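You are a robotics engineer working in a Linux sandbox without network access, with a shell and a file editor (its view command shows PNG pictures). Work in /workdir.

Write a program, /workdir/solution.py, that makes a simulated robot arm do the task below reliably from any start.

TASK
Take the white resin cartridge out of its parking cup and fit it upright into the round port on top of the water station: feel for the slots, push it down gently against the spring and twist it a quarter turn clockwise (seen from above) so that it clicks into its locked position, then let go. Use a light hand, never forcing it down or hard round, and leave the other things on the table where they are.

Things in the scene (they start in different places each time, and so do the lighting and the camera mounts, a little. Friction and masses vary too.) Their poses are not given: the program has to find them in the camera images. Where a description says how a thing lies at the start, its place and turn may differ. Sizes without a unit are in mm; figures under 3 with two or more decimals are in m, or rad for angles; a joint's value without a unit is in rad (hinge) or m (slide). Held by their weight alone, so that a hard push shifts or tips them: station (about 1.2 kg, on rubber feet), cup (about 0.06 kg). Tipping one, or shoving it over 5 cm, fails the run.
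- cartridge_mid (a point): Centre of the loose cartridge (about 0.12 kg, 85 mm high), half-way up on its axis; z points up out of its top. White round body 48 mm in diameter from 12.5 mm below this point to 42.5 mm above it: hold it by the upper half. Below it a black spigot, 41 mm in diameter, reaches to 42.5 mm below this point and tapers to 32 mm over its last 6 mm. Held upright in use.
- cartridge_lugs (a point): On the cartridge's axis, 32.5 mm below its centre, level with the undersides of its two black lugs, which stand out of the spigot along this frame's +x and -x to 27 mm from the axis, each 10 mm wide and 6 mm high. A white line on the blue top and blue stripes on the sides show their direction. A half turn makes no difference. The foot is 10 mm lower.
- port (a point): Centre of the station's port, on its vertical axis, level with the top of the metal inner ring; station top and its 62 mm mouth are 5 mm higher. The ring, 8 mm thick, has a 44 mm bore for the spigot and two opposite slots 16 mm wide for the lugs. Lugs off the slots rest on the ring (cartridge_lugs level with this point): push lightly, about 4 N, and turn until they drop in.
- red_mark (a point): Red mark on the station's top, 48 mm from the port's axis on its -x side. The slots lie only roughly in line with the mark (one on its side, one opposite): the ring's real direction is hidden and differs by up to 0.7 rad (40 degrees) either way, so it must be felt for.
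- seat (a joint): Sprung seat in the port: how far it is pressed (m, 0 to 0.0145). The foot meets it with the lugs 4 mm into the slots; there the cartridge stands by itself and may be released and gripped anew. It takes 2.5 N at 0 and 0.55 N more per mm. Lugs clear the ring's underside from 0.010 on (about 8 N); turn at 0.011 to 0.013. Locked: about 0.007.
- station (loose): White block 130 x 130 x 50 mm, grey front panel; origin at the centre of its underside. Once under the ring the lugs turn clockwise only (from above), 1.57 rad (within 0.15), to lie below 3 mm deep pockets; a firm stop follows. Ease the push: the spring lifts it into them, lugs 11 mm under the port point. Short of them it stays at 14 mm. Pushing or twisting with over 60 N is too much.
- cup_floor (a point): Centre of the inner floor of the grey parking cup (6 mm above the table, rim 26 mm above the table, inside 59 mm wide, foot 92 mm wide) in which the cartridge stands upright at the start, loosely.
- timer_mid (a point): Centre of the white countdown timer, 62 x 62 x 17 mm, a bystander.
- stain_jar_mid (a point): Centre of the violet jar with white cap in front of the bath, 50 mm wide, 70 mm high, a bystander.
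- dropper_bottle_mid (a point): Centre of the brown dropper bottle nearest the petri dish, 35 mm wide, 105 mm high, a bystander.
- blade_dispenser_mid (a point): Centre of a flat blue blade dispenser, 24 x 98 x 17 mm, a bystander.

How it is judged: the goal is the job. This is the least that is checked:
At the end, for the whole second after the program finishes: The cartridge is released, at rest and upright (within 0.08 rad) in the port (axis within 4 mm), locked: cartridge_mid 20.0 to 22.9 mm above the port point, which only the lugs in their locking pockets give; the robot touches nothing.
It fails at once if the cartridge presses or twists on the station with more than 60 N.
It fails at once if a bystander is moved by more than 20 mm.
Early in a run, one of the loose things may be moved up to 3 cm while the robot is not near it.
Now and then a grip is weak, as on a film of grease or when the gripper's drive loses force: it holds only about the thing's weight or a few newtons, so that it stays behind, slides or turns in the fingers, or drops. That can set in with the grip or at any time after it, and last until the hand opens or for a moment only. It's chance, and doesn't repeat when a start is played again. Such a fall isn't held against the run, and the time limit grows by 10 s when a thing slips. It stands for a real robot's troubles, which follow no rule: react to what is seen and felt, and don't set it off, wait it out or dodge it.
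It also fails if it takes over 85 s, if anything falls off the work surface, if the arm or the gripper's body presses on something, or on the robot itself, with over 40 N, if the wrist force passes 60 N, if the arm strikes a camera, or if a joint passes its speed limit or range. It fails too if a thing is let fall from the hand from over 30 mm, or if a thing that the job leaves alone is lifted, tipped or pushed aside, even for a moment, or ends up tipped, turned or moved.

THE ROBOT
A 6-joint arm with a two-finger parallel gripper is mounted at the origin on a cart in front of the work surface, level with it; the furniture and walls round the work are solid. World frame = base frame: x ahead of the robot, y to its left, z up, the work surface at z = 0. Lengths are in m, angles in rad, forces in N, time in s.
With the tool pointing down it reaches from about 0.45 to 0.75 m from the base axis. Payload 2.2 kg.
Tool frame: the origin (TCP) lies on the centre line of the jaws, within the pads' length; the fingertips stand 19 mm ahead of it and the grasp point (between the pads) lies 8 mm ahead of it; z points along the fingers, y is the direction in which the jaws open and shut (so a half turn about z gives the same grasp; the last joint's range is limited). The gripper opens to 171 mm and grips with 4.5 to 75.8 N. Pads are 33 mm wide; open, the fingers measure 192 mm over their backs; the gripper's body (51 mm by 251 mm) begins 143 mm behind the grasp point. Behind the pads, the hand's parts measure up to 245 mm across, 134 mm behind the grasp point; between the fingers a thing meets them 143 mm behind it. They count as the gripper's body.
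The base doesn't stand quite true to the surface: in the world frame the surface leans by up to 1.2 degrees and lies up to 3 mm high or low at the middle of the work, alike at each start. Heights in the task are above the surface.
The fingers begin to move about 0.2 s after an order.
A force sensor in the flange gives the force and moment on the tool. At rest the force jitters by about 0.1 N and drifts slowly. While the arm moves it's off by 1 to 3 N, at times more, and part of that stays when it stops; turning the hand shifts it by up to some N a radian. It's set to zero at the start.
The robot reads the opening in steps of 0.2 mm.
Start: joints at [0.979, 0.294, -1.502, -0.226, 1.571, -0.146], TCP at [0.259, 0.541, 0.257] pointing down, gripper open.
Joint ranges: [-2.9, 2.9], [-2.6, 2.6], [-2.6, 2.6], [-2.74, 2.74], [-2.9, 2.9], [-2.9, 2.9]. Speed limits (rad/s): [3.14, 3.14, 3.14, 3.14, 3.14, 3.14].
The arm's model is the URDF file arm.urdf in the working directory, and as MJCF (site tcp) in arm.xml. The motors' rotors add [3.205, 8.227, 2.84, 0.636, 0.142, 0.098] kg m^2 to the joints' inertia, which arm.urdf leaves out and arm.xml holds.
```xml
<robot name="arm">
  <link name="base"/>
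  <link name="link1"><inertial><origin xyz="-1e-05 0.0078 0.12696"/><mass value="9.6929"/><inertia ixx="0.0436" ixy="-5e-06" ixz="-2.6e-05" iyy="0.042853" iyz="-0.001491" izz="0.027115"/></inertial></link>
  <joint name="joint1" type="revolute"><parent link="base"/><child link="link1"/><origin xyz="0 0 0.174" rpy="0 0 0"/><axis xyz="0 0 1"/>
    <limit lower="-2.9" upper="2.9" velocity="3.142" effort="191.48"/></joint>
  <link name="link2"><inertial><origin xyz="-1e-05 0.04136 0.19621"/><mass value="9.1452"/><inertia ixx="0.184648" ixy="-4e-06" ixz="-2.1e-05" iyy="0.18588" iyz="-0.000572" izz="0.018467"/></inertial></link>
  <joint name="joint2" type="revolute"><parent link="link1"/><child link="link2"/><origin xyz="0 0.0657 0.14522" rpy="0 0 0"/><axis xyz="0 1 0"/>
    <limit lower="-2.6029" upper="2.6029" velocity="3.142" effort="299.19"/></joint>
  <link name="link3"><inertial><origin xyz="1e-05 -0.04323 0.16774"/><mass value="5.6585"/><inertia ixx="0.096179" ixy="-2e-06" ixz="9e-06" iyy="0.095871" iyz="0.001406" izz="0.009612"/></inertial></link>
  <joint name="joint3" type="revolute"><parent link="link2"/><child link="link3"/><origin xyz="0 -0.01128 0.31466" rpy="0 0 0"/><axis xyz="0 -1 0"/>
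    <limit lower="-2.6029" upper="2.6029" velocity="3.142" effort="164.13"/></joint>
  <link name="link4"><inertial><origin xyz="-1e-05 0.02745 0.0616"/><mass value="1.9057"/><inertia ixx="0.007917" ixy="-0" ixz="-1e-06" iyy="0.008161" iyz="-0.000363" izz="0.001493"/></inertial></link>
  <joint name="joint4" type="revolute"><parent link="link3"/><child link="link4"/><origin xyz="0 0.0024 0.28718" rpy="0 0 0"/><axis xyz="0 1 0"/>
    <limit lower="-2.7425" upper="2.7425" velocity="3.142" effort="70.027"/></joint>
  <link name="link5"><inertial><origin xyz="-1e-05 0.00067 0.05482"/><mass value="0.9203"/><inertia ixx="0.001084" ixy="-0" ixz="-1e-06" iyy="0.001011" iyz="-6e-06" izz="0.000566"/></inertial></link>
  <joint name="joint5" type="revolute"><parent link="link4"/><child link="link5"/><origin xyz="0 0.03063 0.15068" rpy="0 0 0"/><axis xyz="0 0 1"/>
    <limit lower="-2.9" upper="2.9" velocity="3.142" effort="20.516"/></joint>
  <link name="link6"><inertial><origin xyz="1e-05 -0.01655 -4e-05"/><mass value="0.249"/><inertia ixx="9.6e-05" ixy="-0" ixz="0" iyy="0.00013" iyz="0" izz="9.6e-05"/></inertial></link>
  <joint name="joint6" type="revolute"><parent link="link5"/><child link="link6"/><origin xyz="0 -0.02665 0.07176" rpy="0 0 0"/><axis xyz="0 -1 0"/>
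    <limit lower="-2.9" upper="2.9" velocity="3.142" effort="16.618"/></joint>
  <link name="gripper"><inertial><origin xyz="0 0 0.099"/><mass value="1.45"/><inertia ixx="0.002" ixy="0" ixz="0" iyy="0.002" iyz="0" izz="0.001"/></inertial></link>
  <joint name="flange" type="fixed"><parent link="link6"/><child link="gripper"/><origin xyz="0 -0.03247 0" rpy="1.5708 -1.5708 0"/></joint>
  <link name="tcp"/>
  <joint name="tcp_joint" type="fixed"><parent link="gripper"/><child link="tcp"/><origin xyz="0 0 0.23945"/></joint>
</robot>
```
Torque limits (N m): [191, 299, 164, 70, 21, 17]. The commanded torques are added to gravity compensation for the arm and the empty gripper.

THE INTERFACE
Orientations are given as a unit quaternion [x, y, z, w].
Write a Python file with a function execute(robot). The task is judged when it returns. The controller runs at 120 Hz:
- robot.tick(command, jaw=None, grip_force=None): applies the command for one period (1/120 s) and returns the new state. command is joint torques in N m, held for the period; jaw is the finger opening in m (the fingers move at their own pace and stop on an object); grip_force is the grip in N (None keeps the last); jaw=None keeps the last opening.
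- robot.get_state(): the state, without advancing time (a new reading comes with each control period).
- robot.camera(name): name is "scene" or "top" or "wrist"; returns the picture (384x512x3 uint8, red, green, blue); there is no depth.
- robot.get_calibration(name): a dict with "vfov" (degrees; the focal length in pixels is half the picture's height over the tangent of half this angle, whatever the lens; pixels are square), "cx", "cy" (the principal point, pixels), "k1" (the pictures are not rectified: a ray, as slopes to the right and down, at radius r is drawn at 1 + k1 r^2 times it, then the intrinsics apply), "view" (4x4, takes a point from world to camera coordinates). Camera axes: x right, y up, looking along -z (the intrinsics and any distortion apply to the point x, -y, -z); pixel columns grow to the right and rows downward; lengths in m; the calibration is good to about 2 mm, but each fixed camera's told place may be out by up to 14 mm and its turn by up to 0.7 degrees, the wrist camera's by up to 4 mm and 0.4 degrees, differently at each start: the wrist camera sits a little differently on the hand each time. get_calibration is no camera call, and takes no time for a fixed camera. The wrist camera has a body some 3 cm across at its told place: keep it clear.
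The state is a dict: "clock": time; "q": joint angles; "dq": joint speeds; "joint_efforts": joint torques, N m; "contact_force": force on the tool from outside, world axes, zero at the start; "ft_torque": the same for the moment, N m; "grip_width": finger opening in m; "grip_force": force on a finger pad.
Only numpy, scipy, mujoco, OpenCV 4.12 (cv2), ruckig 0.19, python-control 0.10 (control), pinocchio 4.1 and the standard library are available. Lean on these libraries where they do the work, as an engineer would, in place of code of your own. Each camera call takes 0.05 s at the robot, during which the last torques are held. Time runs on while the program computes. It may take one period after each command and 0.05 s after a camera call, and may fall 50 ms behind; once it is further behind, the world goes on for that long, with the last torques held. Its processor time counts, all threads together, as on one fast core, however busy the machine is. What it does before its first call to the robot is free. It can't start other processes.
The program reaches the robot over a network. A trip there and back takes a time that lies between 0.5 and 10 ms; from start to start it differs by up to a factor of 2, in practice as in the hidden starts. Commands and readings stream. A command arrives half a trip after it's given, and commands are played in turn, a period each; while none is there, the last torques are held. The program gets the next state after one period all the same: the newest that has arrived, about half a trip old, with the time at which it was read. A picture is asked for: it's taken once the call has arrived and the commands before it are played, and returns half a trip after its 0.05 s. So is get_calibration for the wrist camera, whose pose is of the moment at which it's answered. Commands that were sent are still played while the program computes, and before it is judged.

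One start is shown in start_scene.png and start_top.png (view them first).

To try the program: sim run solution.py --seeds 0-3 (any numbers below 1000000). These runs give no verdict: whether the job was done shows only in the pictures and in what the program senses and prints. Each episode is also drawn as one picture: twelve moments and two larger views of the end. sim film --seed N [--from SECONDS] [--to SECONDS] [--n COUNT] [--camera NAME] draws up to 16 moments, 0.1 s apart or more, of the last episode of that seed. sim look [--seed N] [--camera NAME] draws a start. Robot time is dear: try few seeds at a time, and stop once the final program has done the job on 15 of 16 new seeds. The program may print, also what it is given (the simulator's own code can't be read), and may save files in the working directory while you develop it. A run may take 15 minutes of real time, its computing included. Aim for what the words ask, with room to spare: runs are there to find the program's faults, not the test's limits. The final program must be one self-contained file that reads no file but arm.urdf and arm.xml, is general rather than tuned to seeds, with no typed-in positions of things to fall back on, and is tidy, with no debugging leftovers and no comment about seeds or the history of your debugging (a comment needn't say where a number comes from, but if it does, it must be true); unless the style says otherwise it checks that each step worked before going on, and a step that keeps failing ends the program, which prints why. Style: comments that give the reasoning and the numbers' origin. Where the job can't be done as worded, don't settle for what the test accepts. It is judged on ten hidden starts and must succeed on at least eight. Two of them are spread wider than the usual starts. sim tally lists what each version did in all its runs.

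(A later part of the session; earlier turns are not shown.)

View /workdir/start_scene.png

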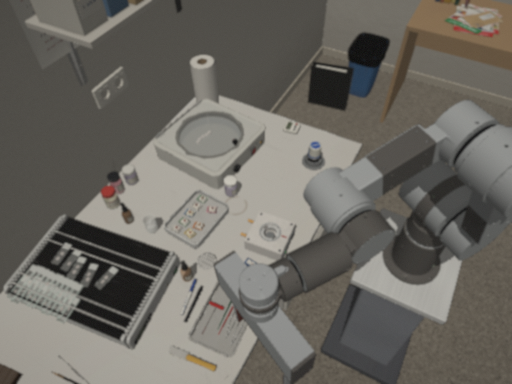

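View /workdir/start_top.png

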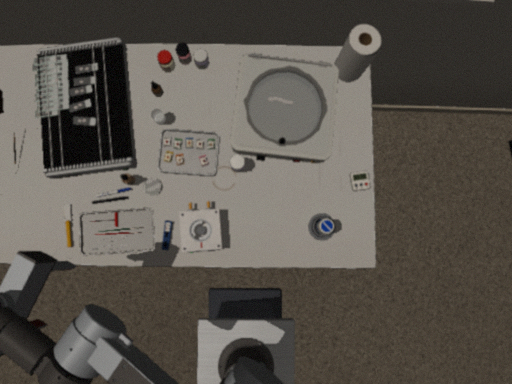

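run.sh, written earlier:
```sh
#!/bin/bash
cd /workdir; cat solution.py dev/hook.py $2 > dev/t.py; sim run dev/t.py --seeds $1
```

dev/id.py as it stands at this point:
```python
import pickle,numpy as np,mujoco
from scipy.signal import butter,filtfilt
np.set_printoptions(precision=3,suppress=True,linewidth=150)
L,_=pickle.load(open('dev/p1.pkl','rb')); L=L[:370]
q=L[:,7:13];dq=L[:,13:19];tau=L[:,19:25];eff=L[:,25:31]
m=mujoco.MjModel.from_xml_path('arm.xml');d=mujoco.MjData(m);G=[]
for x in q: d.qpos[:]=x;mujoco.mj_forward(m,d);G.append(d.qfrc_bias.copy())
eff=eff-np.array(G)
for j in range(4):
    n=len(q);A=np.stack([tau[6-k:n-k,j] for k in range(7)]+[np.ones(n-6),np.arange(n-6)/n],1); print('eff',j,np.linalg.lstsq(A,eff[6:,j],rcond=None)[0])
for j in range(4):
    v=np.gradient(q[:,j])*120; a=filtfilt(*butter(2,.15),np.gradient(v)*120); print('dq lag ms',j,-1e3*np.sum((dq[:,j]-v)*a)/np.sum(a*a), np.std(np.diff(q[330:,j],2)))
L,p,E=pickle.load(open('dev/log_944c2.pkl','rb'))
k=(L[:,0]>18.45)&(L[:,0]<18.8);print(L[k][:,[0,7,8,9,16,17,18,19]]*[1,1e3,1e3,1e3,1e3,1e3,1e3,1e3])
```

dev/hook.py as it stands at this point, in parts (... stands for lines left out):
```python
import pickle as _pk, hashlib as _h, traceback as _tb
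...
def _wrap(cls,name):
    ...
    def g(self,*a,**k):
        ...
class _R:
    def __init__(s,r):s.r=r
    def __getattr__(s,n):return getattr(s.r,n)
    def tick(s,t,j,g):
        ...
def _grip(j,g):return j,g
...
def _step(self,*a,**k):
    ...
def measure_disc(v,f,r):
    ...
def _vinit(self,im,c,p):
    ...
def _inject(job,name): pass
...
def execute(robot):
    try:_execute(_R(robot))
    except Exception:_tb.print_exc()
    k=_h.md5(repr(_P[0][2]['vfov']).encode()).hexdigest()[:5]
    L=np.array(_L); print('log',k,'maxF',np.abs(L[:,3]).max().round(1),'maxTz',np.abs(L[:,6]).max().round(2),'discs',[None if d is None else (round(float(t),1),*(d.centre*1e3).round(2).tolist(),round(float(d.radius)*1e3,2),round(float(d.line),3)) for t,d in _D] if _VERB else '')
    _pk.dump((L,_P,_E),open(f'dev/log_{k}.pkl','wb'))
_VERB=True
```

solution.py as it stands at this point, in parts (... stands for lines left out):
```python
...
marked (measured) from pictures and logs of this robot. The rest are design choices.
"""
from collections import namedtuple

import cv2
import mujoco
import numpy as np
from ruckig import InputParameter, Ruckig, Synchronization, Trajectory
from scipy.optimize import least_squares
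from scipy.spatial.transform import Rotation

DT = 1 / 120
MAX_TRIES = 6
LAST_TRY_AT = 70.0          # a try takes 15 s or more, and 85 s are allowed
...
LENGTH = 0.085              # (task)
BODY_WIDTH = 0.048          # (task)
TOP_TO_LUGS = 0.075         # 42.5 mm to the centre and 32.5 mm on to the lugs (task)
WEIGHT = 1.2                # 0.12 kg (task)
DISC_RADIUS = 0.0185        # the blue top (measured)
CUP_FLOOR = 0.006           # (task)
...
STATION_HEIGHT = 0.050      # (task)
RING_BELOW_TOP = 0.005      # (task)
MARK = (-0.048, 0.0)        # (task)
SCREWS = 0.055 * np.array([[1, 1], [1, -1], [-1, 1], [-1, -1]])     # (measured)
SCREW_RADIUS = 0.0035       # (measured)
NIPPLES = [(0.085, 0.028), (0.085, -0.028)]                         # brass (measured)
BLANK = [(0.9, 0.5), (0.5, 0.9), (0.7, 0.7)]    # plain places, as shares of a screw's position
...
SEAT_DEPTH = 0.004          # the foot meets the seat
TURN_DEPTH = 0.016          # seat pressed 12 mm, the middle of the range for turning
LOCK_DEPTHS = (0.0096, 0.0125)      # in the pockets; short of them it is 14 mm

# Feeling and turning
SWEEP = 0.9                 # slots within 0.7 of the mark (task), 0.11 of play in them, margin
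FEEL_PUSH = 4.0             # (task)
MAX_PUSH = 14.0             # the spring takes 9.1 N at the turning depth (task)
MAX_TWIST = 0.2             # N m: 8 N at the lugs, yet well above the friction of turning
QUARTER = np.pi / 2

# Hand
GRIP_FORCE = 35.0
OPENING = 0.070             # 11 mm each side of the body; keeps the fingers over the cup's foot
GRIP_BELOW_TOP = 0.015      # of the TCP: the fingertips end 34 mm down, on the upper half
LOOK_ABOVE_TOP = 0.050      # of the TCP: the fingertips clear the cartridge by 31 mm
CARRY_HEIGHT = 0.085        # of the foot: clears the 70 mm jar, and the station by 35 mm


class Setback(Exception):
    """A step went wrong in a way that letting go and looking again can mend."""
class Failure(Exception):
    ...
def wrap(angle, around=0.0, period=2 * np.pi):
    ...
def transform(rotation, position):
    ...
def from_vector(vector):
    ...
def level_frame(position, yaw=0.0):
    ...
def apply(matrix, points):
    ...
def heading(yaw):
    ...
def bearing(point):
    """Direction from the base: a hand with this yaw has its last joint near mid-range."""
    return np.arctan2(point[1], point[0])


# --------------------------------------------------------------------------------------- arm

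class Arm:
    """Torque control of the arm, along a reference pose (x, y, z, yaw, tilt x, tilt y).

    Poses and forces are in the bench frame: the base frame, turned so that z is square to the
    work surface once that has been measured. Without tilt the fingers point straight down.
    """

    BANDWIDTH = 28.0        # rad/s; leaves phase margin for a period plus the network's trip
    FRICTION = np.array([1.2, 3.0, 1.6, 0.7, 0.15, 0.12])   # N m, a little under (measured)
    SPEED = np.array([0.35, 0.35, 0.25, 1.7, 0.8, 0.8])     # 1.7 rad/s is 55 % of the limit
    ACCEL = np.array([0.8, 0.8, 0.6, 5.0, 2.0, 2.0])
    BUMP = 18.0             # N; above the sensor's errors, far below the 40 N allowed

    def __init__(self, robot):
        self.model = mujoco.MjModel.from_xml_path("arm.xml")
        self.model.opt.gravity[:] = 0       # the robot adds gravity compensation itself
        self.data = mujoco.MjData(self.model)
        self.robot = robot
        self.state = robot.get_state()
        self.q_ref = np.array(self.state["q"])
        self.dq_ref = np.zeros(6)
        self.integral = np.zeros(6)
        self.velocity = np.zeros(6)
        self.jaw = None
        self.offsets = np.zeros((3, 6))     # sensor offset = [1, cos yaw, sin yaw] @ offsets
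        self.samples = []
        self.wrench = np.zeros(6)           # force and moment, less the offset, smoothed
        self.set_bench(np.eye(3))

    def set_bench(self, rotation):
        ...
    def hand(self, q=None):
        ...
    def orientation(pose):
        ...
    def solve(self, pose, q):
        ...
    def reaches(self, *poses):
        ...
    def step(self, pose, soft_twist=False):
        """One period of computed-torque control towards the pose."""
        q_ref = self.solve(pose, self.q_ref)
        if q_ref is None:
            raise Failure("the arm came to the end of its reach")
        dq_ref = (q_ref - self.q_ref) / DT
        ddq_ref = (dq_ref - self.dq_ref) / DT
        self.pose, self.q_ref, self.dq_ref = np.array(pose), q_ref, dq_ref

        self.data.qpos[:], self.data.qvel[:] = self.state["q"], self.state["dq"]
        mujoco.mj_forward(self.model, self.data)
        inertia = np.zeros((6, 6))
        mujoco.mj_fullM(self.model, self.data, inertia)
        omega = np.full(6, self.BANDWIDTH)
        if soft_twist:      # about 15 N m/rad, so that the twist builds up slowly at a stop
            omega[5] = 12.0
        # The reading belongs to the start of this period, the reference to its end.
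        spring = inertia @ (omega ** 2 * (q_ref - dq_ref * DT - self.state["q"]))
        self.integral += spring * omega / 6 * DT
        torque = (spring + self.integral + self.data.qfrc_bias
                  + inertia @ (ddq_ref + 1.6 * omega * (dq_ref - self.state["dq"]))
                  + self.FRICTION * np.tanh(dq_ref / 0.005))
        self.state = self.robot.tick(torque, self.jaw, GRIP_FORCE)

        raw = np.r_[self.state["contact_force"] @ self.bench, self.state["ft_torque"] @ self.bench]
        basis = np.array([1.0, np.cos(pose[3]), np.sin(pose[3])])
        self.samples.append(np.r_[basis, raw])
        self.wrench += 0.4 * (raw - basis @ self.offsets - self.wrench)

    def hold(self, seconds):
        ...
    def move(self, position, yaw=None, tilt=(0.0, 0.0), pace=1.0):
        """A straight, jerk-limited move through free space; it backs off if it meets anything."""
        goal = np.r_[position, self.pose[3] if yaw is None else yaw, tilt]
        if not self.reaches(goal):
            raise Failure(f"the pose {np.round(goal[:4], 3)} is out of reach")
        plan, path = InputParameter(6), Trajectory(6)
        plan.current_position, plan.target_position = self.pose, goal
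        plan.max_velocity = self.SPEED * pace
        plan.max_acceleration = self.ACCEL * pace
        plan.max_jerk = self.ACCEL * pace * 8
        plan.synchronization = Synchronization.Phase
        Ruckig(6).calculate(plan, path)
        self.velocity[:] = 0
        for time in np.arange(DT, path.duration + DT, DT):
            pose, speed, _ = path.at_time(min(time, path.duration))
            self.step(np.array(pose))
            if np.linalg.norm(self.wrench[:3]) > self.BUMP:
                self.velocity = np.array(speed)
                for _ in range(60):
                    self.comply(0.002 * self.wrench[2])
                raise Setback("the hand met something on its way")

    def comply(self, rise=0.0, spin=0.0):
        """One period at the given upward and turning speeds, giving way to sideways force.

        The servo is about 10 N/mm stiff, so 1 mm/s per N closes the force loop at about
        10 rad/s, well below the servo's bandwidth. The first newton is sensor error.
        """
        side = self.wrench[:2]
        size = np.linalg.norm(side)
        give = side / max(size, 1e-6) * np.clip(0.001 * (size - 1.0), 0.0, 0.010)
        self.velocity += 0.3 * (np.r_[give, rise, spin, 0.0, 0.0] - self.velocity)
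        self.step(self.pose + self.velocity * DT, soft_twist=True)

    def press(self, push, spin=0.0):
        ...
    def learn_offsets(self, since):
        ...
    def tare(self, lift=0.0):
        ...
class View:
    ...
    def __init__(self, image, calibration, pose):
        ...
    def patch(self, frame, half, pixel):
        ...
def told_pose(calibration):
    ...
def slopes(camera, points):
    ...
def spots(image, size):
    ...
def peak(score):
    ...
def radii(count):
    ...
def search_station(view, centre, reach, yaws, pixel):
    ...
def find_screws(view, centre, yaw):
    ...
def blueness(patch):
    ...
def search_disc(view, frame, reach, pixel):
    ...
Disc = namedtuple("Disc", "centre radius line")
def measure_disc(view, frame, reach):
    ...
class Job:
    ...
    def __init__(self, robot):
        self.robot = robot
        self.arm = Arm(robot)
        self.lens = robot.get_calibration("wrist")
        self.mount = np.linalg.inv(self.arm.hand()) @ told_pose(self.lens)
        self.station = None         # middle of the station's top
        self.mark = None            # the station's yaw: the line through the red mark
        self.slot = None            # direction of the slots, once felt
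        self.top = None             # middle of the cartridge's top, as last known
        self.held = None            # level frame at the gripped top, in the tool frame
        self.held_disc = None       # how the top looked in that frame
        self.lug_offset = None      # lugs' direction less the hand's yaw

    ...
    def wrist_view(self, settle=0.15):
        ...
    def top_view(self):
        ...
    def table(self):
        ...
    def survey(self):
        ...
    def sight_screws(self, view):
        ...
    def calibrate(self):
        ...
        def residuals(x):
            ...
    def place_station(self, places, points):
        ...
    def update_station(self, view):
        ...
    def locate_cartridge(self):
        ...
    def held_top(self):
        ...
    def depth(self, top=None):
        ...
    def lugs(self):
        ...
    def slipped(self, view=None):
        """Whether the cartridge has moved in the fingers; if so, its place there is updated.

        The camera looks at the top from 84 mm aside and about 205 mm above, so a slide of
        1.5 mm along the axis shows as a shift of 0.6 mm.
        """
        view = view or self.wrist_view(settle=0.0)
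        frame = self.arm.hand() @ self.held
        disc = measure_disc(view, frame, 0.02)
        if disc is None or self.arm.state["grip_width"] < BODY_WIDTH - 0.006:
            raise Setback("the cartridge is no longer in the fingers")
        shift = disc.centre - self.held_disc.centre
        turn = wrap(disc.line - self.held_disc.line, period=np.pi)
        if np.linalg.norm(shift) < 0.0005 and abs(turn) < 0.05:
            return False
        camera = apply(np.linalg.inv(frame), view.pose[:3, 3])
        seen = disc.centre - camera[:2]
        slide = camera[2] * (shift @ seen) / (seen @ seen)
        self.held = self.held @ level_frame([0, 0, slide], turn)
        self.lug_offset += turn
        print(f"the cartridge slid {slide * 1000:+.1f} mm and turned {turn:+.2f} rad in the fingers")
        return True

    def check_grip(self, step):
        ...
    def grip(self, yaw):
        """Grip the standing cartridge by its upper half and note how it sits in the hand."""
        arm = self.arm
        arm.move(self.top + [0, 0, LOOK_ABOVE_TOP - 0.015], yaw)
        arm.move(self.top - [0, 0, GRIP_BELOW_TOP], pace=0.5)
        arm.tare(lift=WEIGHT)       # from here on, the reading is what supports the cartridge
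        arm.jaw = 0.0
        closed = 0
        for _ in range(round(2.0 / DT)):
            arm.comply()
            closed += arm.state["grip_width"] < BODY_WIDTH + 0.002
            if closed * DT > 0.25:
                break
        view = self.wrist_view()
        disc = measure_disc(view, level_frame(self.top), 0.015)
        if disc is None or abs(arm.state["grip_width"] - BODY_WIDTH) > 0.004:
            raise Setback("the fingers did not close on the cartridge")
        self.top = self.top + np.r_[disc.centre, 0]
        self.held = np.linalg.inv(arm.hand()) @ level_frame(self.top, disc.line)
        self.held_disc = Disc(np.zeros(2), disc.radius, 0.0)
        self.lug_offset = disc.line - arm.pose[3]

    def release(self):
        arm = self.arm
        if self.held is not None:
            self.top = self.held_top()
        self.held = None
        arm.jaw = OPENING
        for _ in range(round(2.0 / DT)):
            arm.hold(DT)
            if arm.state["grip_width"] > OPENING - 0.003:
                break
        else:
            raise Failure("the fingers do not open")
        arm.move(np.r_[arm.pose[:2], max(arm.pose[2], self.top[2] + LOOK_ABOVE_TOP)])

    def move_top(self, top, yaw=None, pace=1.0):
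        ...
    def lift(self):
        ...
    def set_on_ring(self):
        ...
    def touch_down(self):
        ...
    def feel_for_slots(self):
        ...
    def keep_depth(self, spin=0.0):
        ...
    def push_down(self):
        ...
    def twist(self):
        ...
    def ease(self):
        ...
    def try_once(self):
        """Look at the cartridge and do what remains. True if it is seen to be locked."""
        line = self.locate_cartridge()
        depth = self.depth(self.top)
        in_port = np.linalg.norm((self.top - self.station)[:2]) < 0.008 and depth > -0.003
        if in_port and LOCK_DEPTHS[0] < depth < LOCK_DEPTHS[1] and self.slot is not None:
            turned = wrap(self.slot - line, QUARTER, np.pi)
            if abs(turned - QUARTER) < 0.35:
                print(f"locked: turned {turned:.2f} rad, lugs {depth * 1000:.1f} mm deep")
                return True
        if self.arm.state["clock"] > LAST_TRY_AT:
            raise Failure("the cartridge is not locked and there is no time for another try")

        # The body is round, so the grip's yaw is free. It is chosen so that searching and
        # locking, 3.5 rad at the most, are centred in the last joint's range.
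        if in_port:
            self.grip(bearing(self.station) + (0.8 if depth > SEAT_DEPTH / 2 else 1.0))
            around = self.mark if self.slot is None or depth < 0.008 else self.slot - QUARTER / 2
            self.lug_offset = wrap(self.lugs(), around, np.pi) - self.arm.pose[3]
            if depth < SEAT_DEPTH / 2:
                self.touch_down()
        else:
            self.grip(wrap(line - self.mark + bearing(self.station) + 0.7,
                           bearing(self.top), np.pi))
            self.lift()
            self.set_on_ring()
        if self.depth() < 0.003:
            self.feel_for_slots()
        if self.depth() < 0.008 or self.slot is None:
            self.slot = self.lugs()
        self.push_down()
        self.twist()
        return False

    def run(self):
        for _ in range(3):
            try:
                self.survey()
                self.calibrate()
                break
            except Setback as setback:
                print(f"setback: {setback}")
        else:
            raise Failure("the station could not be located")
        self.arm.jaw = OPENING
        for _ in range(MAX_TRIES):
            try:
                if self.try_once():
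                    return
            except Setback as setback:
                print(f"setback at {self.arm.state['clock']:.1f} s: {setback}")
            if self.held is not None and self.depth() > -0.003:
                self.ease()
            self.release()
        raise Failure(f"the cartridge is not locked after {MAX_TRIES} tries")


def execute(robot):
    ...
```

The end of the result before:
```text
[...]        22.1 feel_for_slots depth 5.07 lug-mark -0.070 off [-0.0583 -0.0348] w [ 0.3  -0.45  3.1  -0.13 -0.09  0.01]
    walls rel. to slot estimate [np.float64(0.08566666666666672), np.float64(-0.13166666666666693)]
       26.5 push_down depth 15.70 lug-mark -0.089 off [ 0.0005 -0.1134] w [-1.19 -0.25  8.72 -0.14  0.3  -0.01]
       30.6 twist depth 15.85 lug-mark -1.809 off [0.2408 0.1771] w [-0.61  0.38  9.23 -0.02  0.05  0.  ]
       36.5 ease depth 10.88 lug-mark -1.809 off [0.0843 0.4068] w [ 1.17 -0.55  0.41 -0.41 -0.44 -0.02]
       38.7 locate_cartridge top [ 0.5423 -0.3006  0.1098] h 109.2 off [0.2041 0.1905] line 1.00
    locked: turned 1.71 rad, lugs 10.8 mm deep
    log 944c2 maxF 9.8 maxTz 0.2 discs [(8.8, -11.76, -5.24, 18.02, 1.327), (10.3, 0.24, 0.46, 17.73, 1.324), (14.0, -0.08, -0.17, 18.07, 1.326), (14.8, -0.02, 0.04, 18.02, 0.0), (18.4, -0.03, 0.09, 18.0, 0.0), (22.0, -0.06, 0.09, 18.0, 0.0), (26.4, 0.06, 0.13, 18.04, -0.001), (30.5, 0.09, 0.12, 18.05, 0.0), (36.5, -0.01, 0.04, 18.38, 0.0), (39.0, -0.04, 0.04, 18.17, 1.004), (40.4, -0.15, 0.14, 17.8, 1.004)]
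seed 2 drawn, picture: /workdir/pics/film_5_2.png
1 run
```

```bash
cd /workdir; cat > dev/id2.py <<'E'
import pickle,numpy as np,mujoco,matplotlib; matplotlib.use('Agg'); import matplotlib.pyplot as P
np.set_printoptions(precision=3,suppress=True,linewidth=150)
L,p,E=pickle.load(open('dev/log_944c2.pkl','rb'))
L=L[(L[:,0]>17.5)&(L[:,0]<21.5)];t=L[:,0]
q=L[:,22:28];dq=L[:,28:34];eff=L[:,34:40];tau=L[:,40:46]
m=mujoco.MjModel.from_xml_path('arm.xml');d=mujoco.MjData(m);G=[];Ma=[]
a=np.gradient(dq,t,axis=0)
for x,y in zip(q,a):
    d.qpos[:]=x;mujoco.mj_forward(m,d);G.append(d.qfrc_bias.copy());M=np.zeros((6,6));mujoco.mj_fullM(m,d,M);Ma.append(M@y)
eff=eff-np.array(G);Ma=np.array(Ma)
f,A=P.subplots(6,1,figsize=(18,14),sharex=True)
for j in range(3):
    A[2*j].plot(t,tau[:,j],t,eff[:,j],t,Ma[:,j]);A[2*j+1].plot(t,dq[:,j],t,np.gradient(q[:,j],t),t,np.gradient(q[:,j]+L[:,16+j],t))
for x in A:x.grid()
P.tight_layout();P.savefig('g.png',dpi=90)
E
python3 dev/id2.py
```

View /workdir/g.png

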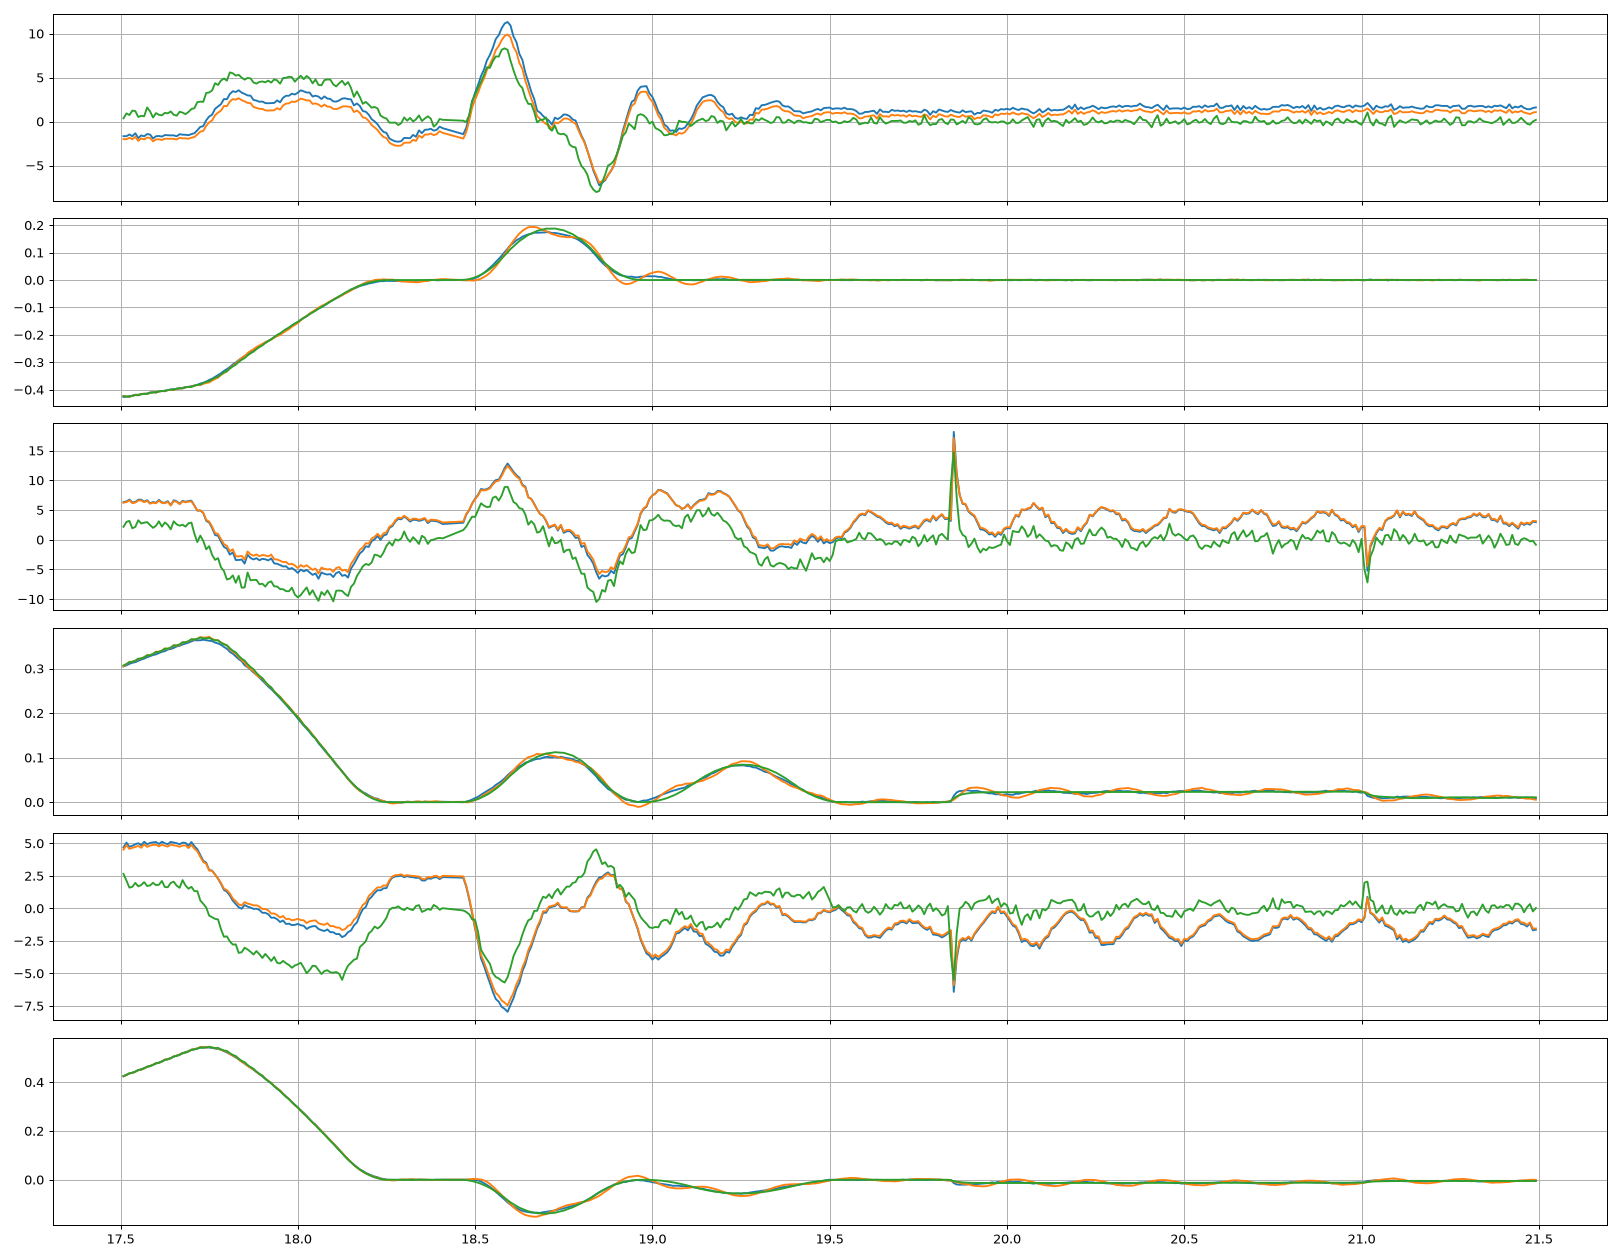

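```bash
cd /workdir; cat > dev/two.py <<'E'
import numpy as np,itertools
from scipy.linalg import expm
dt=1/120
def damp(J,I,wl,w,zd,al,kl,z0=.1,ki=1/6):
    K=I*wl**2;D=2*z0*wl*I;M=J+I
    A=np.zeros((5,5));A[0,1]=A[2,3]=1;A[1,:]=[-K/J,-D/J,K/J,D/J,1/J];A[3,:4]=[K/I,D/I,-K/I,-D/I]
    F=expm(A*dt*.7);G=expm(A*dt*.3)
    def f(x): # th,dth,q,dq,uprev,est,integ,qprev
        th,dth,q,dq,u0,e,i,qp=x
        e=e+dth*dt; e=e+min(al*dt,1)*(q-e); i=i-M*w*w*e*w*ki*dt
        u=-M*(w*w*e+zd*w*(dth+kl*((q-qp)/dt-dth)))+i
        y=G@np.r_[x[:4],u0];y[4]=u;y=F@y
        return np.r_[y,e,i,q]
    ev=np.linalg.eigvals(np.array([f(x) for x in np.eye(8)]).T);s=np.log(ev[np.abs(ev)>1e-3].astype(complex))/dt
    return (-s.real/np.abs(s)).min(),-s.real.max()
C=[(3.2,2.5,33),(8.2,3,30),(2.8,1.2,30),(.64,.2,35),(8.2,4,24),(2.8,1,45),(.1,.01,200)]
print('now',[np.round(damp(*c,28,1.6,1e3,0),2) for c in C])
R=[]
for p in itertools.product([16,20,24,28],[1,1.3,1.6,2],[3,6,10,1e3],[-.6,-.3,0,.3]):
    r=[damp(*c,*p) for c in C];R.append((min(x[0] for x in r),p,np.round([x[0] for x in r],2),round(min(x[1] for x in r),1)))
R.sort(key=lambda r:-r[0])
for w in (16,20,24,28):
    for r in [r for r in R if r[1][0]==w][:4]+[r for r in R if r[1][0]==w and r[1][3]==0][:3]:print(r[1:])
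E
python3 dev/two.py
```

```text
now [array([-0.05, -1.56]), array([-0.13, -3.76]), array([-0.12, -3.52]), array([-0.09, -2.8 ]), array([-0.19, -4.5 ]), array([0.03, 1.05]), array([0.12, 6.79])]
((16, 1.3, 10, 0.3), array([0.26, 0.16, 0.18, 0.12, 0.28, 0.12, 0.12]), np.float64(3.4))
((16, 1.6, 10, 0.3), array([0.28, 0.15, 0.18, 0.12, 0.27, 0.12, 0.12]), np.float64(3.9))
((16, 1, 10, 0.3), array([0.23, 0.16, 0.18, 0.13, 0.23, 0.12, 0.11]), np.float64(3.1))
((16, 1, 6, 0.3), array([0.21, 0.14, 0.16, 0.12, 0.21, 0.12, 0.11]), np.float64(3.1))
((16, 2, 10, 0), array([0.42, 0.28, 0.3 , 0.28, 0.23, 0.29, 0.11]), np.float64(4.6))
((16, 2, 6, 0), array([0.42, 0.28, 0.3 , 0.27, 0.26, 0.28, 0.11]), np.float64(4.6))
((16, 2, 3, 0), array([0.41, 0.27, 0.29, 0.26, 0.26, 0.28, 0.11]), np.float64(3.0))
((20, 1.6, 10, 0.3), array([0.37, 0.19, 0.22, 0.13, 0.29, 0.12, 0.12]), np.float64(4.9))
((20, 1.3, 10, 0.3), array([0.33, 0.21, 0.24, 0.14, 0.23, 0.13, 0.12]), np.float64(4.3))
((20, 1.3, 6, 0.3), array([0.3 , 0.17, 0.2 , 0.12, 0.33, 0.12, 0.12]), np.float64(4.2))
((20, 2, 10, 0.3), array([0.32, 0.16, 0.19, 0.12, 0.22, 0.12, 0.13]), np.float64(4.8))
((20, 2, 10, 0), array([0.31, 0.22, 0.23, 0.25, 0.15, 0.31, 0.11]), np.float64(3.0))
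((20, 2, 6, 0), array([0.32, 0.23, 0.25, 0.25, 0.19, 0.3 , 0.11]), np.float64(4.1))
((20, 2, 3, 0), array([0.32, 0.23, 0.25, 0.24, 0.21, 0.29, 0.11]), np.float64(3.0))
((24, 1.6, 10, 0.3), array([0.52, 0.24, 0.28, 0.16, 0.18, 0.14, 0.13]), np.float64(4.0))
((24, 2, 10, 0.3), array([0.3 , 0.18, 0.2 , 0.14, 0.19, 0.12, 0.14]), np.float64(4.7))
((24, 1.3, 10, 0.3), array([0.35, 0.3 , 0.33, 0.18, 0.13, 0.14, 0.12]), np.float64(2.6))
((24, 1.6, 6, 0.3), array([0.45, 0.21, 0.25, 0.14, 0.31, 0.12, 0.13]), np.float64(5.4))
((24, 2, 6, 0), array([0.26, 0.19, 0.2 , 0.21, 0.14, 0.28, 0.11]), np.float64(3.0))
((24, 2, 3, 0), array([0.27, 0.2 , 0.21, 0.21, 0.17, 0.27, 0.11]), np.float64(3.0))
((24, 1.6, 6, 0), array([0.29, 0.22, 0.22, 0.27, 0.12, 0.37, 0.11]), np.float64(2.5))
((28, 2, 10, 0.3), array([0.28, 0.19, 0.2 , 0.15, 0.16, 0.14, 0.15]), np.float64(3.7))
((28, 1.6, 6, 0.3), array([0.42, 0.26, 0.3 , 0.17, 0.23, 0.14, 0.13]), np.float64(5.2))
((28, 1.3, 6, 0.3), array([0.35, 0.33, 0.33, 0.18, 0.17, 0.14, 0.13]), np.float64(3.6))
((28, 1.3, 3, 0.3), array([0.42, 0.25, 0.3 , 0.15, 0.27, 0.13, 0.13]), np.float64(3.0))
((28, 2, 3, 0), array([0.22, 0.17, 0.18, 0.19, 0.14, 0.24, 0.11]), np.float64(3.0))
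((28, 1.6, 3, 0), array([0.24, 0.18, 0.19, 0.22, 0.13, 0.31, 0.11]), np.float64(2.7))
((28, 1.3, 3, 0), array([0.22, 0.18, 0.18, 0.25, 0.1 , 0.47, 0.11]), np.float64(2.1))
```

```bash
cd /workdir; python3 - <<'E'
s=open('solution.py').read()
def rep(a,b):
    global s
    assert a in s,a
    s=s.replace(a,b)
rep("BANDWIDTH = 28.0        # rad/s; leaves phase margin for a period plus the network's trip","BANDWIDTH = 22.0        # rad/s; below the joints' elastic mode at 30 rad/s (measured)")
rep("        self.dq_ref = np.zeros(6)\n","        self.q_motor = self.q_ref.copy()\n        self.dq_ref = np.zeros(6)\n")
rep('''        # The reading belongs to the start of this period, the reference to its end.
        spring = inertia @ (omega ** 2 * (q_ref - dq_ref * DT - self.state["q"]))
''','''        # q is read at the links but dq at the motors, with elastic gears between. Stiff feedback
        # of q would make them ring, so q only corrects the integral of dq slowly, at 5 rad/s.
        self.q_motor += self.state["dq"] * DT
        self.q_motor += 5.0 * DT * (self.state["q"] - self.q_motor)
        # The reading belongs to the start of this period, the reference to its end.
        spring = inertia @ (omega ** 2 * (q_ref - dq_ref * DT - self.q_motor))
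''')
rep("        self.state = self.robot.tick(torque, self.jaw, GRIP_FORCE)\n",
'''        self.state = self.robot.tick(torque, self.jaw, self.grip_force)
        if self.holding and self.state["grip_force"] < 0.7 * GRIP_FORCE:
            self.grip_force = FULL_GRIP_FORCE
''')
rep("        self.jaw = None\n","        self.jaw, self.grip_force, self.holding = None, GRIP_FORCE, False\n")
rep("GRIP_FORCE = 35.0\n","GRIP_FORCE = 35.0\nFULL_GRIP_FORCE = 75.0      # asked for once a grip has shown itself weak\n")
a=s.index("        plan, path = InputParameter(6)"); b=s.index("    def comply")
s=s[:a]+'''        plan = InputParameter(6)
        plan.current_position, plan.target_position = self.pose, goal
        plan.max_velocity = self.SPEED * pace
        plan.max_acceleration = self.ACCEL * pace
        plan.max_jerk = self.ACCEL * pace / 0.2     # ramps of one period of the elastic mode
        plan.synchronization = Synchronization.Phase
        for speed in self.follow(plan):
            bumped = np.linalg.norm(self.wrench[:3]) > self.BUMP
            if bumped or self.dropped():
                plan.current_position, plan.current_velocity = self.pose, speed
                plan.control_interface = ControlInterface.Velocity
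                plan.max_acceleration, plan.max_jerk = self.ACCEL * 4, self.ACCEL * 100
                for _ in self.follow(plan):
                    pass
                if not bumped:
                    raise Setback("the cartridge fell from the fingers")
                for _ in range(60):
                    self.comply(np.clip(0.001 * self.wrench[2], -0.02, 0.02))
                raise Setback("the hand met something on its way")

    def follow(self, plan):
        """Step along a planned path, yielding the speed after each period."""
        path = Trajectory(6)
        Ruckig(6).calculate(plan, path)
        self.velocity[:] = 0
        for time in np.arange(DT, path.duration + DT, DT):
            pose, speed, _ = path.at_time(min(time, path.duration))
            self.step(np.array(pose))
            yield speed

    def dropped(self):
        return self.holding and self.state["grip_width"] < BODY_WIDTH - 0.008

'''+s[b:]
rep("from ruckig import InputParameter","from ruckig import ControlInterface, InputParameter")
rep('''self.arm.state["grip_width"] < BODY_WIDTH - 0.006''',"self.arm.dropped()")
rep('''        self.lug_offset = disc.line - arm.pose[3]
''','''        self.lug_offset = disc.line - arm.pose[3]
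        arm.holding = True
''')
rep('''        self.held = None
        arm.jaw = OPENING''','''        self.held = None
        arm.jaw, arm.grip_force, arm.holding = OPENING, GRIP_FORCE, False''')
a=s.index("    def twist"); b=s.index("    def ease")
s=s[:a]+'''    def twist(self, to_stop):
        """Turn clockwise to the middle of the pockets.

        That is a quarter turn from the slots. If the count of the turn is in doubt, go on
        slowly until the stop is felt, and come back from there.
        """
        arm = self.arm
        goal = QUARTER + (0.5 if to_stop else 0.03)
        while arm.wrench[5] < MAX_TWIST and self.slot - self.lugs() < goal:
            left = QUARTER - (self.slot - self.lugs())
            self.keep_depth(-np.clip(4.0 * left, 0.12, 0.6))
        stopped = arm.wrench[5] >= MAX_TWIST
        back = self.lugs() + STOP_PAST_POCKET * stopped
        while self.lugs() < back:
            self.keep_depth(0.3)
        for _ in range(15):
            self.keep_depth()
        self.check_grip("twisting")
        turned = self.slot - self.lugs()
        if turned < QUARTER - 0.35:
            raise Setback(f"the twist was blocked at {turned:.2f} rad")

'''+s[b:]
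rep("QUARTER = np.pi / 2\n","QUARTER = np.pi / 2\nSTOP_PAST_POCKET = 0.2      # the stop is felt 1.78 rad from the middle of the slots (measured)\n")
rep('''        if self.depth() < 0.008 or self.slot is None:
''','''        under_ring = self.depth() > 0.008
        if not under_ring or self.slot is None:
''')
rep("self.twist()","self.twist(to_stop=under_ring)")
rep("            if self.held is not None and self.depth() > -0.003:\n","            if self.held is not None and not self.arm.dropped():\n")
open('solution.py','w').write(s)
s=open('dev/hook.py').read()
rep("_VERB=True","""    g=L[:,15];w=(~np.isnan(L[:,13]))&(g<30)
    e=np.flatnonzero(np.diff(np.r_[0,w,0]))
    for a,b in e.reshape(-1,2): print(f'  WEAK {L[a,0]:.2f}-{L[b-1,0]:.2f} min {g[a:b].min():.1f} last {g[b-1]:.1f} in',[n for t,n in _E if t<=L[a,0]][-1])
_VERB=False""")
open('dev/hook.py','w').write(s)
E
dev/run.sh 3-10
```

```text
seed 3: ran (35.48 s, 0.19 s of it while the program computed)
  peaks (forces smoothed over 0.04 s; joint_speed as a share of its limit): {'wrist_N': 7.88, 'joint_speed': 0.56}
  printed:
        0.0 survey st [ 0.4875 -0.245   0.05  ] mark 0.058 top [0.42  0.026 0.091] lean [0. 0.] mount [ 0.0836 -0.0075 -0.2193]
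        0.1 calibrate st [ 0.5081 -0.239   0.0528] mark 0.067 top [0.42  0.026 0.091] lean [ 0.0016 -0.0112] mount [ 0.083  -0.0079 -0.2193]
        6.8 locate_cartridge top [0.4196 0.038  0.0928] h 90.0 off [-88.4928 277.0245] line 0.33
        9.9 grip depth 29.98 lug-mark 0.268 off [-88.3652 276.8446] w [ 0.28 -0.12  1.07 -0.03 -0.14  0.  ]
       15.1 set_on_ring depth 0.39 lug-mark 0.900 off [ 0.3954 -0.2975] w [-0.85  0.59  4.13  0.1   0.14  0.  ]
       20.9 feel_for_slots depth 5.11 lug-mark -0.037 off [-0.0167 -0.1889] w [-0.08  0.43  2.67 -0.06 -0.07  0.01]
       25.2 push_down depth 15.70 lug-mark -0.037 off [ 0.0566 -0.1857] w [-0.44  0.71  8.36  0.05  0.09  0.01]
       26.3 twist depth 15.99 lug-mark -1.641 off [-0.5142  0.5452] w [ 0.3   0.44  8.72  0.04 -0.05  0.05]
       29.7 ease depth 10.91 lug-mark -1.641 off [-0.5909  0.6436] w [ 1.31 -0.53  1.32 -0.21 -0.48  0.03]
       32.0 locate_cartridge top [ 0.5074 -0.2384  0.1112] h 108.5 off [-0.8771  0.6935] line 1.57
    locked: turned 1.60 rad, lugs 11.5 mm deep
    log 944c2 maxF 9.2 maxTz 0.06 discs 
seed 4: ran (46.88 s, 0.38 s of it while the program computed)
  peaks (forces smoothed over 0.04 s; joint_speed as a share of its limit): {'wrist_N': 7.8, 'joint_speed': 0.7}
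  printed:
        0.0 survey st [0.4925 0.0125 0.05  ] mark -0.392 top [ 0.436 -0.188  0.091] lean [0. 0.] mount [ 0.0836 -0.0075 -0.2193]
    setback: the views of the station disagree
        6.0 survey st [0.4325 0.3625 0.05  ] mark -1.442 top [ 0.436 -0.186  0.091] lean [0. 0.] mount [ 0.0836 -0.0075 -0.2193]
    setback: the wrist camera does not show the station
       12.7 survey st [0.51   0.0075 0.05  ] mark -0.292 top [ 0.436 -0.188  0.091] lean [0. 0.] mount [ 0.0836 -0.0075 -0.2193]
       12.8 calibrate st [0.5209 0.001  0.045 ] mark -0.333 top [ 0.436 -0.188  0.091] lean [-0.0041 -0.0138] mount [ 0.0828 -0.008  -0.2193]
       18.6 locate_cartridge top [ 0.4485 -0.194   0.086 ] h 91.1 off [ -72.3792 -195.0546] line -0.21
       21.5 grip depth 28.94 lug-mark 0.127 off [ -72.0662 -195.0104] w [ 0.38 -0.15  1.06 -0.07 -0.1   0.  ]
       26.8 set_on_ring depth 0.51 lug-mark 0.900 off [ 0.5856 -0.0801] w [-0.46 -0.05  4.18  0.01  0.21  0.  ]
       32.2 feel_for_slots depth 5.16 lug-mark -0.040 off [ 0.4706 -0.1621] w [ 0.86 -0.03  2.77 -0.08 -0.2   0.02]
       36.5 push_down depth 15.72 lug-mark -0.040 off [ 0.4473 -0.1151] w [-0.89  0.33  8.51  0.06  0.37  0.01]
       37.6 twist depth 16.04 lug-mark -1.643 off [-0.133  -0.4733] w [ 0.65 -0.58  8.78 -0.16 -0.05  0.04]
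       41.0 ease depth 10.97 lug-mark -1.643 off [-0.412  -0.2572] w [ 1.42 -0.36  1.29 -0.13 -0.32  0.03]
       43.4 locate_cartridge top [0.5205 0.0014 0.1032] h 108.2 off [-0.2685  0.4435] line 1.16
    locked: turned 1.61 rad, lugs 11.8 mm deep
    log 944c2 maxF 9.3 maxTz 0.1 discs 
seed 5: ran (35.03 s, 0.19 s of it while the program computed)
  peaks (forces smoothed over 0.04 s; joint_speed as a share of its limit): {'wrist_N': 7.87, 'joint_speed': 0.55}
  printed:
        0.0 survey st [0.5125 0.0625 0.05  ] mark -0.142 top [ 0.468 -0.068  0.091] lean [0. 0.] mount [ 0.0836 -0.0075 -0.2193]
        0.1 calibrate st [0.5121 0.066  0.0449] mark -0.175 top [ 0.468 -0.068  0.091] lean [-0.0066 -0.0144] mount [ 0.0811 -0.0078 -0.2194]
        5.9 locate_cartridge top [ 0.4693 -0.0687  0.0855] h 90.7 off [ -42.8053 -134.7784] line 1.27
        8.7 grip depth 29.35 lug-mark 1.446 off [ -43.0334 -134.7621] w [ 0.47 -0.14  1.31 -0.04 -0.12  0.  ]
       13.9 set_on_ring depth 0.44 lug-mark 0.900 off [0.5064 0.0021] w [-0.76  0.27  4.15 -0.02  0.31 -0.02]
       20.5 feel_for_slots depth 5.09 lug-mark -0.042 off [ 0.2296 -0.1416] w [-0.32 -0.05  2.66  0.06  0.11 -0.  ]
       24.8 push_down depth 15.74 lug-mark -0.042 off [ 0.2754 -0.1443] w [-1.1   0.61  8.88  0.28  0.5  -0.  ]
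       25.8 twist depth 16.04 lug-mark -1.646 off [-0.4979  0.417 ] w [ 0.96 -0.44  9.29  0.01 -0.28  0.02]
       29.3 ease depth 11.14 lug-mark -1.646 off [-0.8473  0.3649] w [ 1.42 -0.28  1.43  0.15 -0.55 -0.01]
       31.5 locate_cartridge top [0.4857 0.0787 0.1034] h 108.6 off [-0.5235  0.8935] line 1.31
    locked: turned 1.61 rad, lugs 11.4 mm deep
    log 944c2 maxF 10.1 maxTz 0.22 discs 
seed 6: ran (37.45 s, 0.19 s of it while the program computed)
  peaks (forces smoothed over 0.04 s; joint_speed as a share of its limit): {'wrist_N': 8.17, 'joint_speed': 0.58}
  printed:
        0.0 survey st [ 0.5275 -0.265   0.05  ] mark -0.092 top [0.448 0.022 0.091] lean [0. 0.] mount [ 0.0836 -0.0075 -0.2193]
        0.1 calibrate st [ 0.5472 -0.2584  0.0517] mark -0.100 top [0.448 0.022 0.091] lean [-0.0004 -0.007 ] mount [ 0.0839 -0.0085 -0.2193]
        6.8 locate_cartridge top [0.4485 0.0268 0.0929] h 91.2 off [-98.7014 285.2069] line -1.07
       10.0 grip depth 28.81 lug-mark -0.970 off [-98.8166 284.9483] w [ 0.63 -0.17  1.4  -0.01 -0.15  0.01]
       14.9 set_on_ring depth 0.59 lug-mark 0.900 off [ 0.4182 -0.3463] w [-0.69 -0.19  4.26  0.05  0.15 -0.  ]
       21.0 feel_for_slots depth 5.15 lug-mark -0.595 off [-0.3447 -0.3164] w [-0.54  0.33  2.21  0.11  0.17 -0.01]
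       27.1 push_down depth 15.72 lug-mark -0.595 off [-0.3505 -0.2927] w [-1.16  0.92  8.22  0.31  0.35 -0.01]
       28.1 twist depth 16.07 lug-mark -2.198 off [-1.0639  0.5364] w [-0.24 -0.35  8.16 -0.04  0.12  0.04]
       31.6 ease depth 10.91 lug-mark -2.198 off [-1.0946  0.6232] w [ 1.1  -1.44  0.99 -0.45 -0.41  0.02]
       34.0 locate_cartridge top [ 0.5468 -0.2579  0.1099] h 108.2 off [-0.5745  0.6338] line 0.84
    locked: turned 1.60 rad, lugs 11.8 mm deep
    log 944c2 maxF 8.9 maxTz 0.24 discs 
seed 7: ran (36.7 s, 0.16 s of it while the program computed)
  peaks (forces smoothed over 0.04 s; joint_speed as a share of its limit): {'wrist_N': 7.84, 'joint_speed': 0.55}
  printed:
        0.0 survey st [ 0.5175 -0.1625  0.05  ] mark -0.192 top [0.514 0.016 0.091] lean [0. 0.] mount [ 0.0836 -0.0075 -0.2193]
        0.1 calibrate st [ 0.4999 -0.1669  0.0479] mark -0.218 top [0.514 0.016 0.091] lean [-0.0045 -0.0092] mount [ 0.0826 -0.0071 -0.2194]
        6.5 locate_cartridge top [0.512  0.0175 0.0886] h 90.7 off [ 12.0539 184.3651] line 1.16
        9.5 grip depth 29.32 lug-mark 1.377 off [ 12.5973 184.64  ] w [ 0.39  0.07  0.82 -0.02 -0.13 -0.  ]
       14.7 set_on_ring depth 0.24 lug-mark 0.900 off [ 0.5293 -0.1385] w [-0.36  0.53  4.01  0.1   0.18 -0.01]
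       21.3 feel_for_slots depth 5.09 lug-mark -0.282 off [0.7477 0.4719] w [-0.    0.62  2.89  0.1  -0.06  0.  ]
       26.5 push_down depth 15.73 lug-mark -0.282 off [0.827  0.4922] w [-0.41  1.42  8.49  0.46  0.14 -0.  ]
       27.6 twist depth 15.96 lug-mark -1.886 off [0.7775 0.5229] w [ 0.26  0.54  8.67  0.04 -0.1   0.04]
       31.0 ease depth 10.93 lug-mark -1.886 off [0.7018 0.588 ] w [ 1.8  -0.26  1.45 -0.19 -0.64  0.01]
       33.3 locate_cartridge top [ 0.5    -0.1662  0.1066] h 108.7 off [0.0913 0.5831] line 1.04
    locked: turned 1.60 rad, lugs 11.3 mm deep
    log 944c2 maxF 9.3 maxTz 0.09 discs 
seed 8: ran (36.22 s, 0.09 s of it while the program computed)
  peaks (forces smoothed over 0.04 s; joint_speed as a share of its limit): {'wrist_N': 8.13, 'joint_speed': 0.56}
  printed:
        0.0 survey st [ 0.46   -0.1225  0.05  ] mark 0.258 top [0.446 0.042 0.091] lean [0. 0.] mount [ 0.0836 -0.0075 -0.2193]
        0.1 calibrate st [ 0.4761 -0.1101  0.0489] mark 0.232 top [0.446 0.042 0.091] lean [-0.0054 -0.0191] mount [ 0.0844 -0.0059 -0.2193]
        6.3 locate_cartridge top [0.4453 0.0491 0.0886] h 89.6 off [-30.7956 159.1644] line 1.40
        9.2 grip depth 30.36 lug-mark 1.175 off [-30.3829 159.4504] w [ 0.6  -0.11  1.21 -0.01 -0.16  0.  ]
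       15.0 set_on_ring depth -0.10 lug-mark 0.900 off [ 0.5626 -0.1926] w [-0.82  0.57  4.25  0.08  0.19 -0.01]
       20.3 feel_for_slots depth 5.08 lug-mark -0.377 off [ 0.1754 -0.5872] w [ 0.22 -0.05  2.99 -0.08 -0.07  0.  ]
       26.0 push_down depth 15.72 lug-mark -0.377 off [ 0.3143 -0.6162] w [-0.85  0.29  8.67 -0.03  0.21 -0.01]
       27.0 twist depth 16.02 lug-mark -1.981 off [-0.5258 -0.5374] w [ 0.43 -0.27  9.14 -0.25 -0.01  0.04]
       30.4 ease depth 11.06 lug-mark -1.981 off [-0.6916 -0.081 ] w [ 1.41 -0.59  1.38 -0.4  -0.32  0.02]
       32.8 locate_cartridge top [ 0.4764 -0.1092  0.108 ] h 109.1 off [0.2103 0.7391] line 1.39
    locked: turned 1.61 rad, lugs 10.9 mm deep
    log 944c2 maxF 9.6 maxTz 0.08 discs 
seed 9: ran (38.7 s, 0.12 s of it while the program computed)
  peaks (forces smoothed over 0.04 s; joint_speed as a share of its limit): {'wrist_N': 7.87, 'joint_speed': 0.55}
  printed:
        0.0 survey st [ 0.47 -0.32  0.05] mark 0.208 top [0.558 0.132 0.091] lean [0. 0.] mount [ 0.0836 -0.0074 -0.2193]
        0.1 calibrate st [ 0.4751 -0.3159  0.0491] mark 0.221 top [0.558 0.132 0.091] lean [-0.002 -0.006] mount [ 0.084  -0.0088 -0.2193]
        6.9 locate_cartridge top [0.5419 0.1254 0.0913] h 92.2 off [ 66.8504 441.2827] line 0.62
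       10.6 grip depth 27.82 lug-mark 0.403 off [ 67.1459 441.1593] w [ 0.13 -0.07  1.24  0.01 -0.07  0.  ]
       15.7 set_on_ring depth 0.52 lug-mark 0.900 off [ 0.4282 -0.4306] w [-0.62  0.57  4.2   0.13  0.13 -0.01]
       22.1 feel_for_slots depth 5.12 lug-mark -0.637 off [-0.0483 -0.218 ] w [-0.36  0.19  2.27  0.01  0.01  0.01]
       28.3 push_down depth 15.73 lug-mark -0.637 off [ 0.035  -0.2556] w [-0.49  0.97  8.11  0.25  0.06 -0.  ]
       29.4 twist depth 16.07 lug-mark -2.241 off [-0.622   0.4281] w [-0.84 -0.51  8.98  0.02  0.14  0.03]
       32.8 ease depth 10.89 lug-mark -2.241 off [-0.8441  0.4844] w [ 0.74 -1.31  0.88 -0.29 -0.35  0.01]
       35.2 locate_cartridge top [ 0.4749 -0.3156  0.1077] h 108.6 off [-0.176   0.2549] line 1.12
    locked: turned 1.60 rad, lugs 11.4 mm deep
    log 944c2 maxF 9.3 maxTz 0.11 discs 
seed 10: ran (54.37 s, 0.45 s of it while the program computed)
  peaks (forces smoothed over 0.04 s; joint_speed as a share of its limit): {'wrist_N': 7.81, 'joint_speed': 0.68}
  printed:
        0.0 survey st [0.46 0.1  0.05] mark -0.342 top [ 0.488 -0.108  0.091] lean [0. 0.] mount [ 0.0836 -0.0075 -0.2193]
    setback: the views of the station disagree
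        5.7 survey st [0.435  0.4125 0.05  ] mark -1.342 top [ 0.488 -0.108  0.091] lean [0. 0.] mount [ 0.0836 -0.0075 -0.2193]
    setback: the wrist camera does not show the station
       12.4 survey st [0.4675 0.0825 0.05  ] mark -0.342 top [ 0.488 -0.108  0.091] lean [0. 0.] mount [ 0.0836 -0.0075 -0.2193]
       12.5 calibrate st [0.468  0.0766 0.0472] mark -0.279 top [ 0.488 -0.108  0.091] lean [-0.0023 -0.0117] mount [ 0.0851 -0.0065 -0.2194]
       18.4 locate_cartridge top [ 0.49   -0.1134  0.0877] h 90.5 off [  21.9662 -189.9213] line -0.83
       21.4 grip depth 29.50 lug-mark -0.547 off [  21.6884 -189.7658] w [ 0.38 -0.2   1.16 -0.04 -0.06 -0.  ]
    the cartridge slid -1.0 mm and turned +0.15 rad in the fingers
    setback at 25.9 s: the grip slipped while lifting
       25.9 ease depth 29.75 lug-mark -0.400 off [  21.8536 -189.7926] w [-0.04  0.22 -0.15 -0.    0.01 -0.01]
       27.4 locate_cartridge top [ 0.4904 -0.1133  0.0876] h 90.5 off [  22.421  -189.8442] line -0.68
       29.3 grip depth 29.53 lug-mark -0.398 off [  22.1619 -189.8436] w [ 0.21 -0.17  1.51 -0.05 -0.11  0.  ]
       34.9 set_on_ring depth 0.37 lug-mark 0.900 off [0.6382 0.0289] w [-0.19 -0.25  4.12 -0.01  0.18 -0.  ]
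       40.4 feel_for_slots depth 5.11 lug-mark 0.180 off [0.2598 0.2053] w [ 0.57 -0.35  2.58 -0.02 -0.14  0.01]
       44.1 push_down depth 15.76 lug-mark 0.180 off [0.221  0.2399] w [-0.52 -0.19  8.41  0.    0.21 -0.01]
       45.1 twist depth 15.99 lug-mark -1.423 off [-0.0915  0.7029] w [-0.01  0.36  8.95 -0.08 -0.01  0.03]
       48.5 ease depth 10.90 lug-mark -1.423 off [-0.4866  0.7964] w [ 1.42  0.28  1.34 -0.04 -0.43  0.02]
       50.9 locate_cartridge top [0.4674 0.0773 0.106 ] h 108.8 off [-0.5636  0.7397] line 1.44
    locked: turned 1.60 rad, lugs 11.2 mm deep
    log 944c2 maxF 9.4 maxTz 0.11 discs 
      WEAK 24.33-24.48 min 9.5 last 9.5 in lift
seed 3 drawn, picture: /workdir/pics/film_13_3.png
seed 4 drawn, picture: /workdir/pics/film_13_4.png
seed 5 drawn, picture: /workdir/pics/film_13_5.png
seed 6 drawn, picture: /workdir/pics/film_13_6.png
seed 7 drawn, picture: /workdir/pics/film_13_7.png
seed 8 drawn, picture: /workdir/pics/film_13_8.png
seed 9 drawn, picture: /workdir/pics/film_13_9.png
seed 10 drawn, picture: /workdir/pics/film_13_10.png
8 run
```

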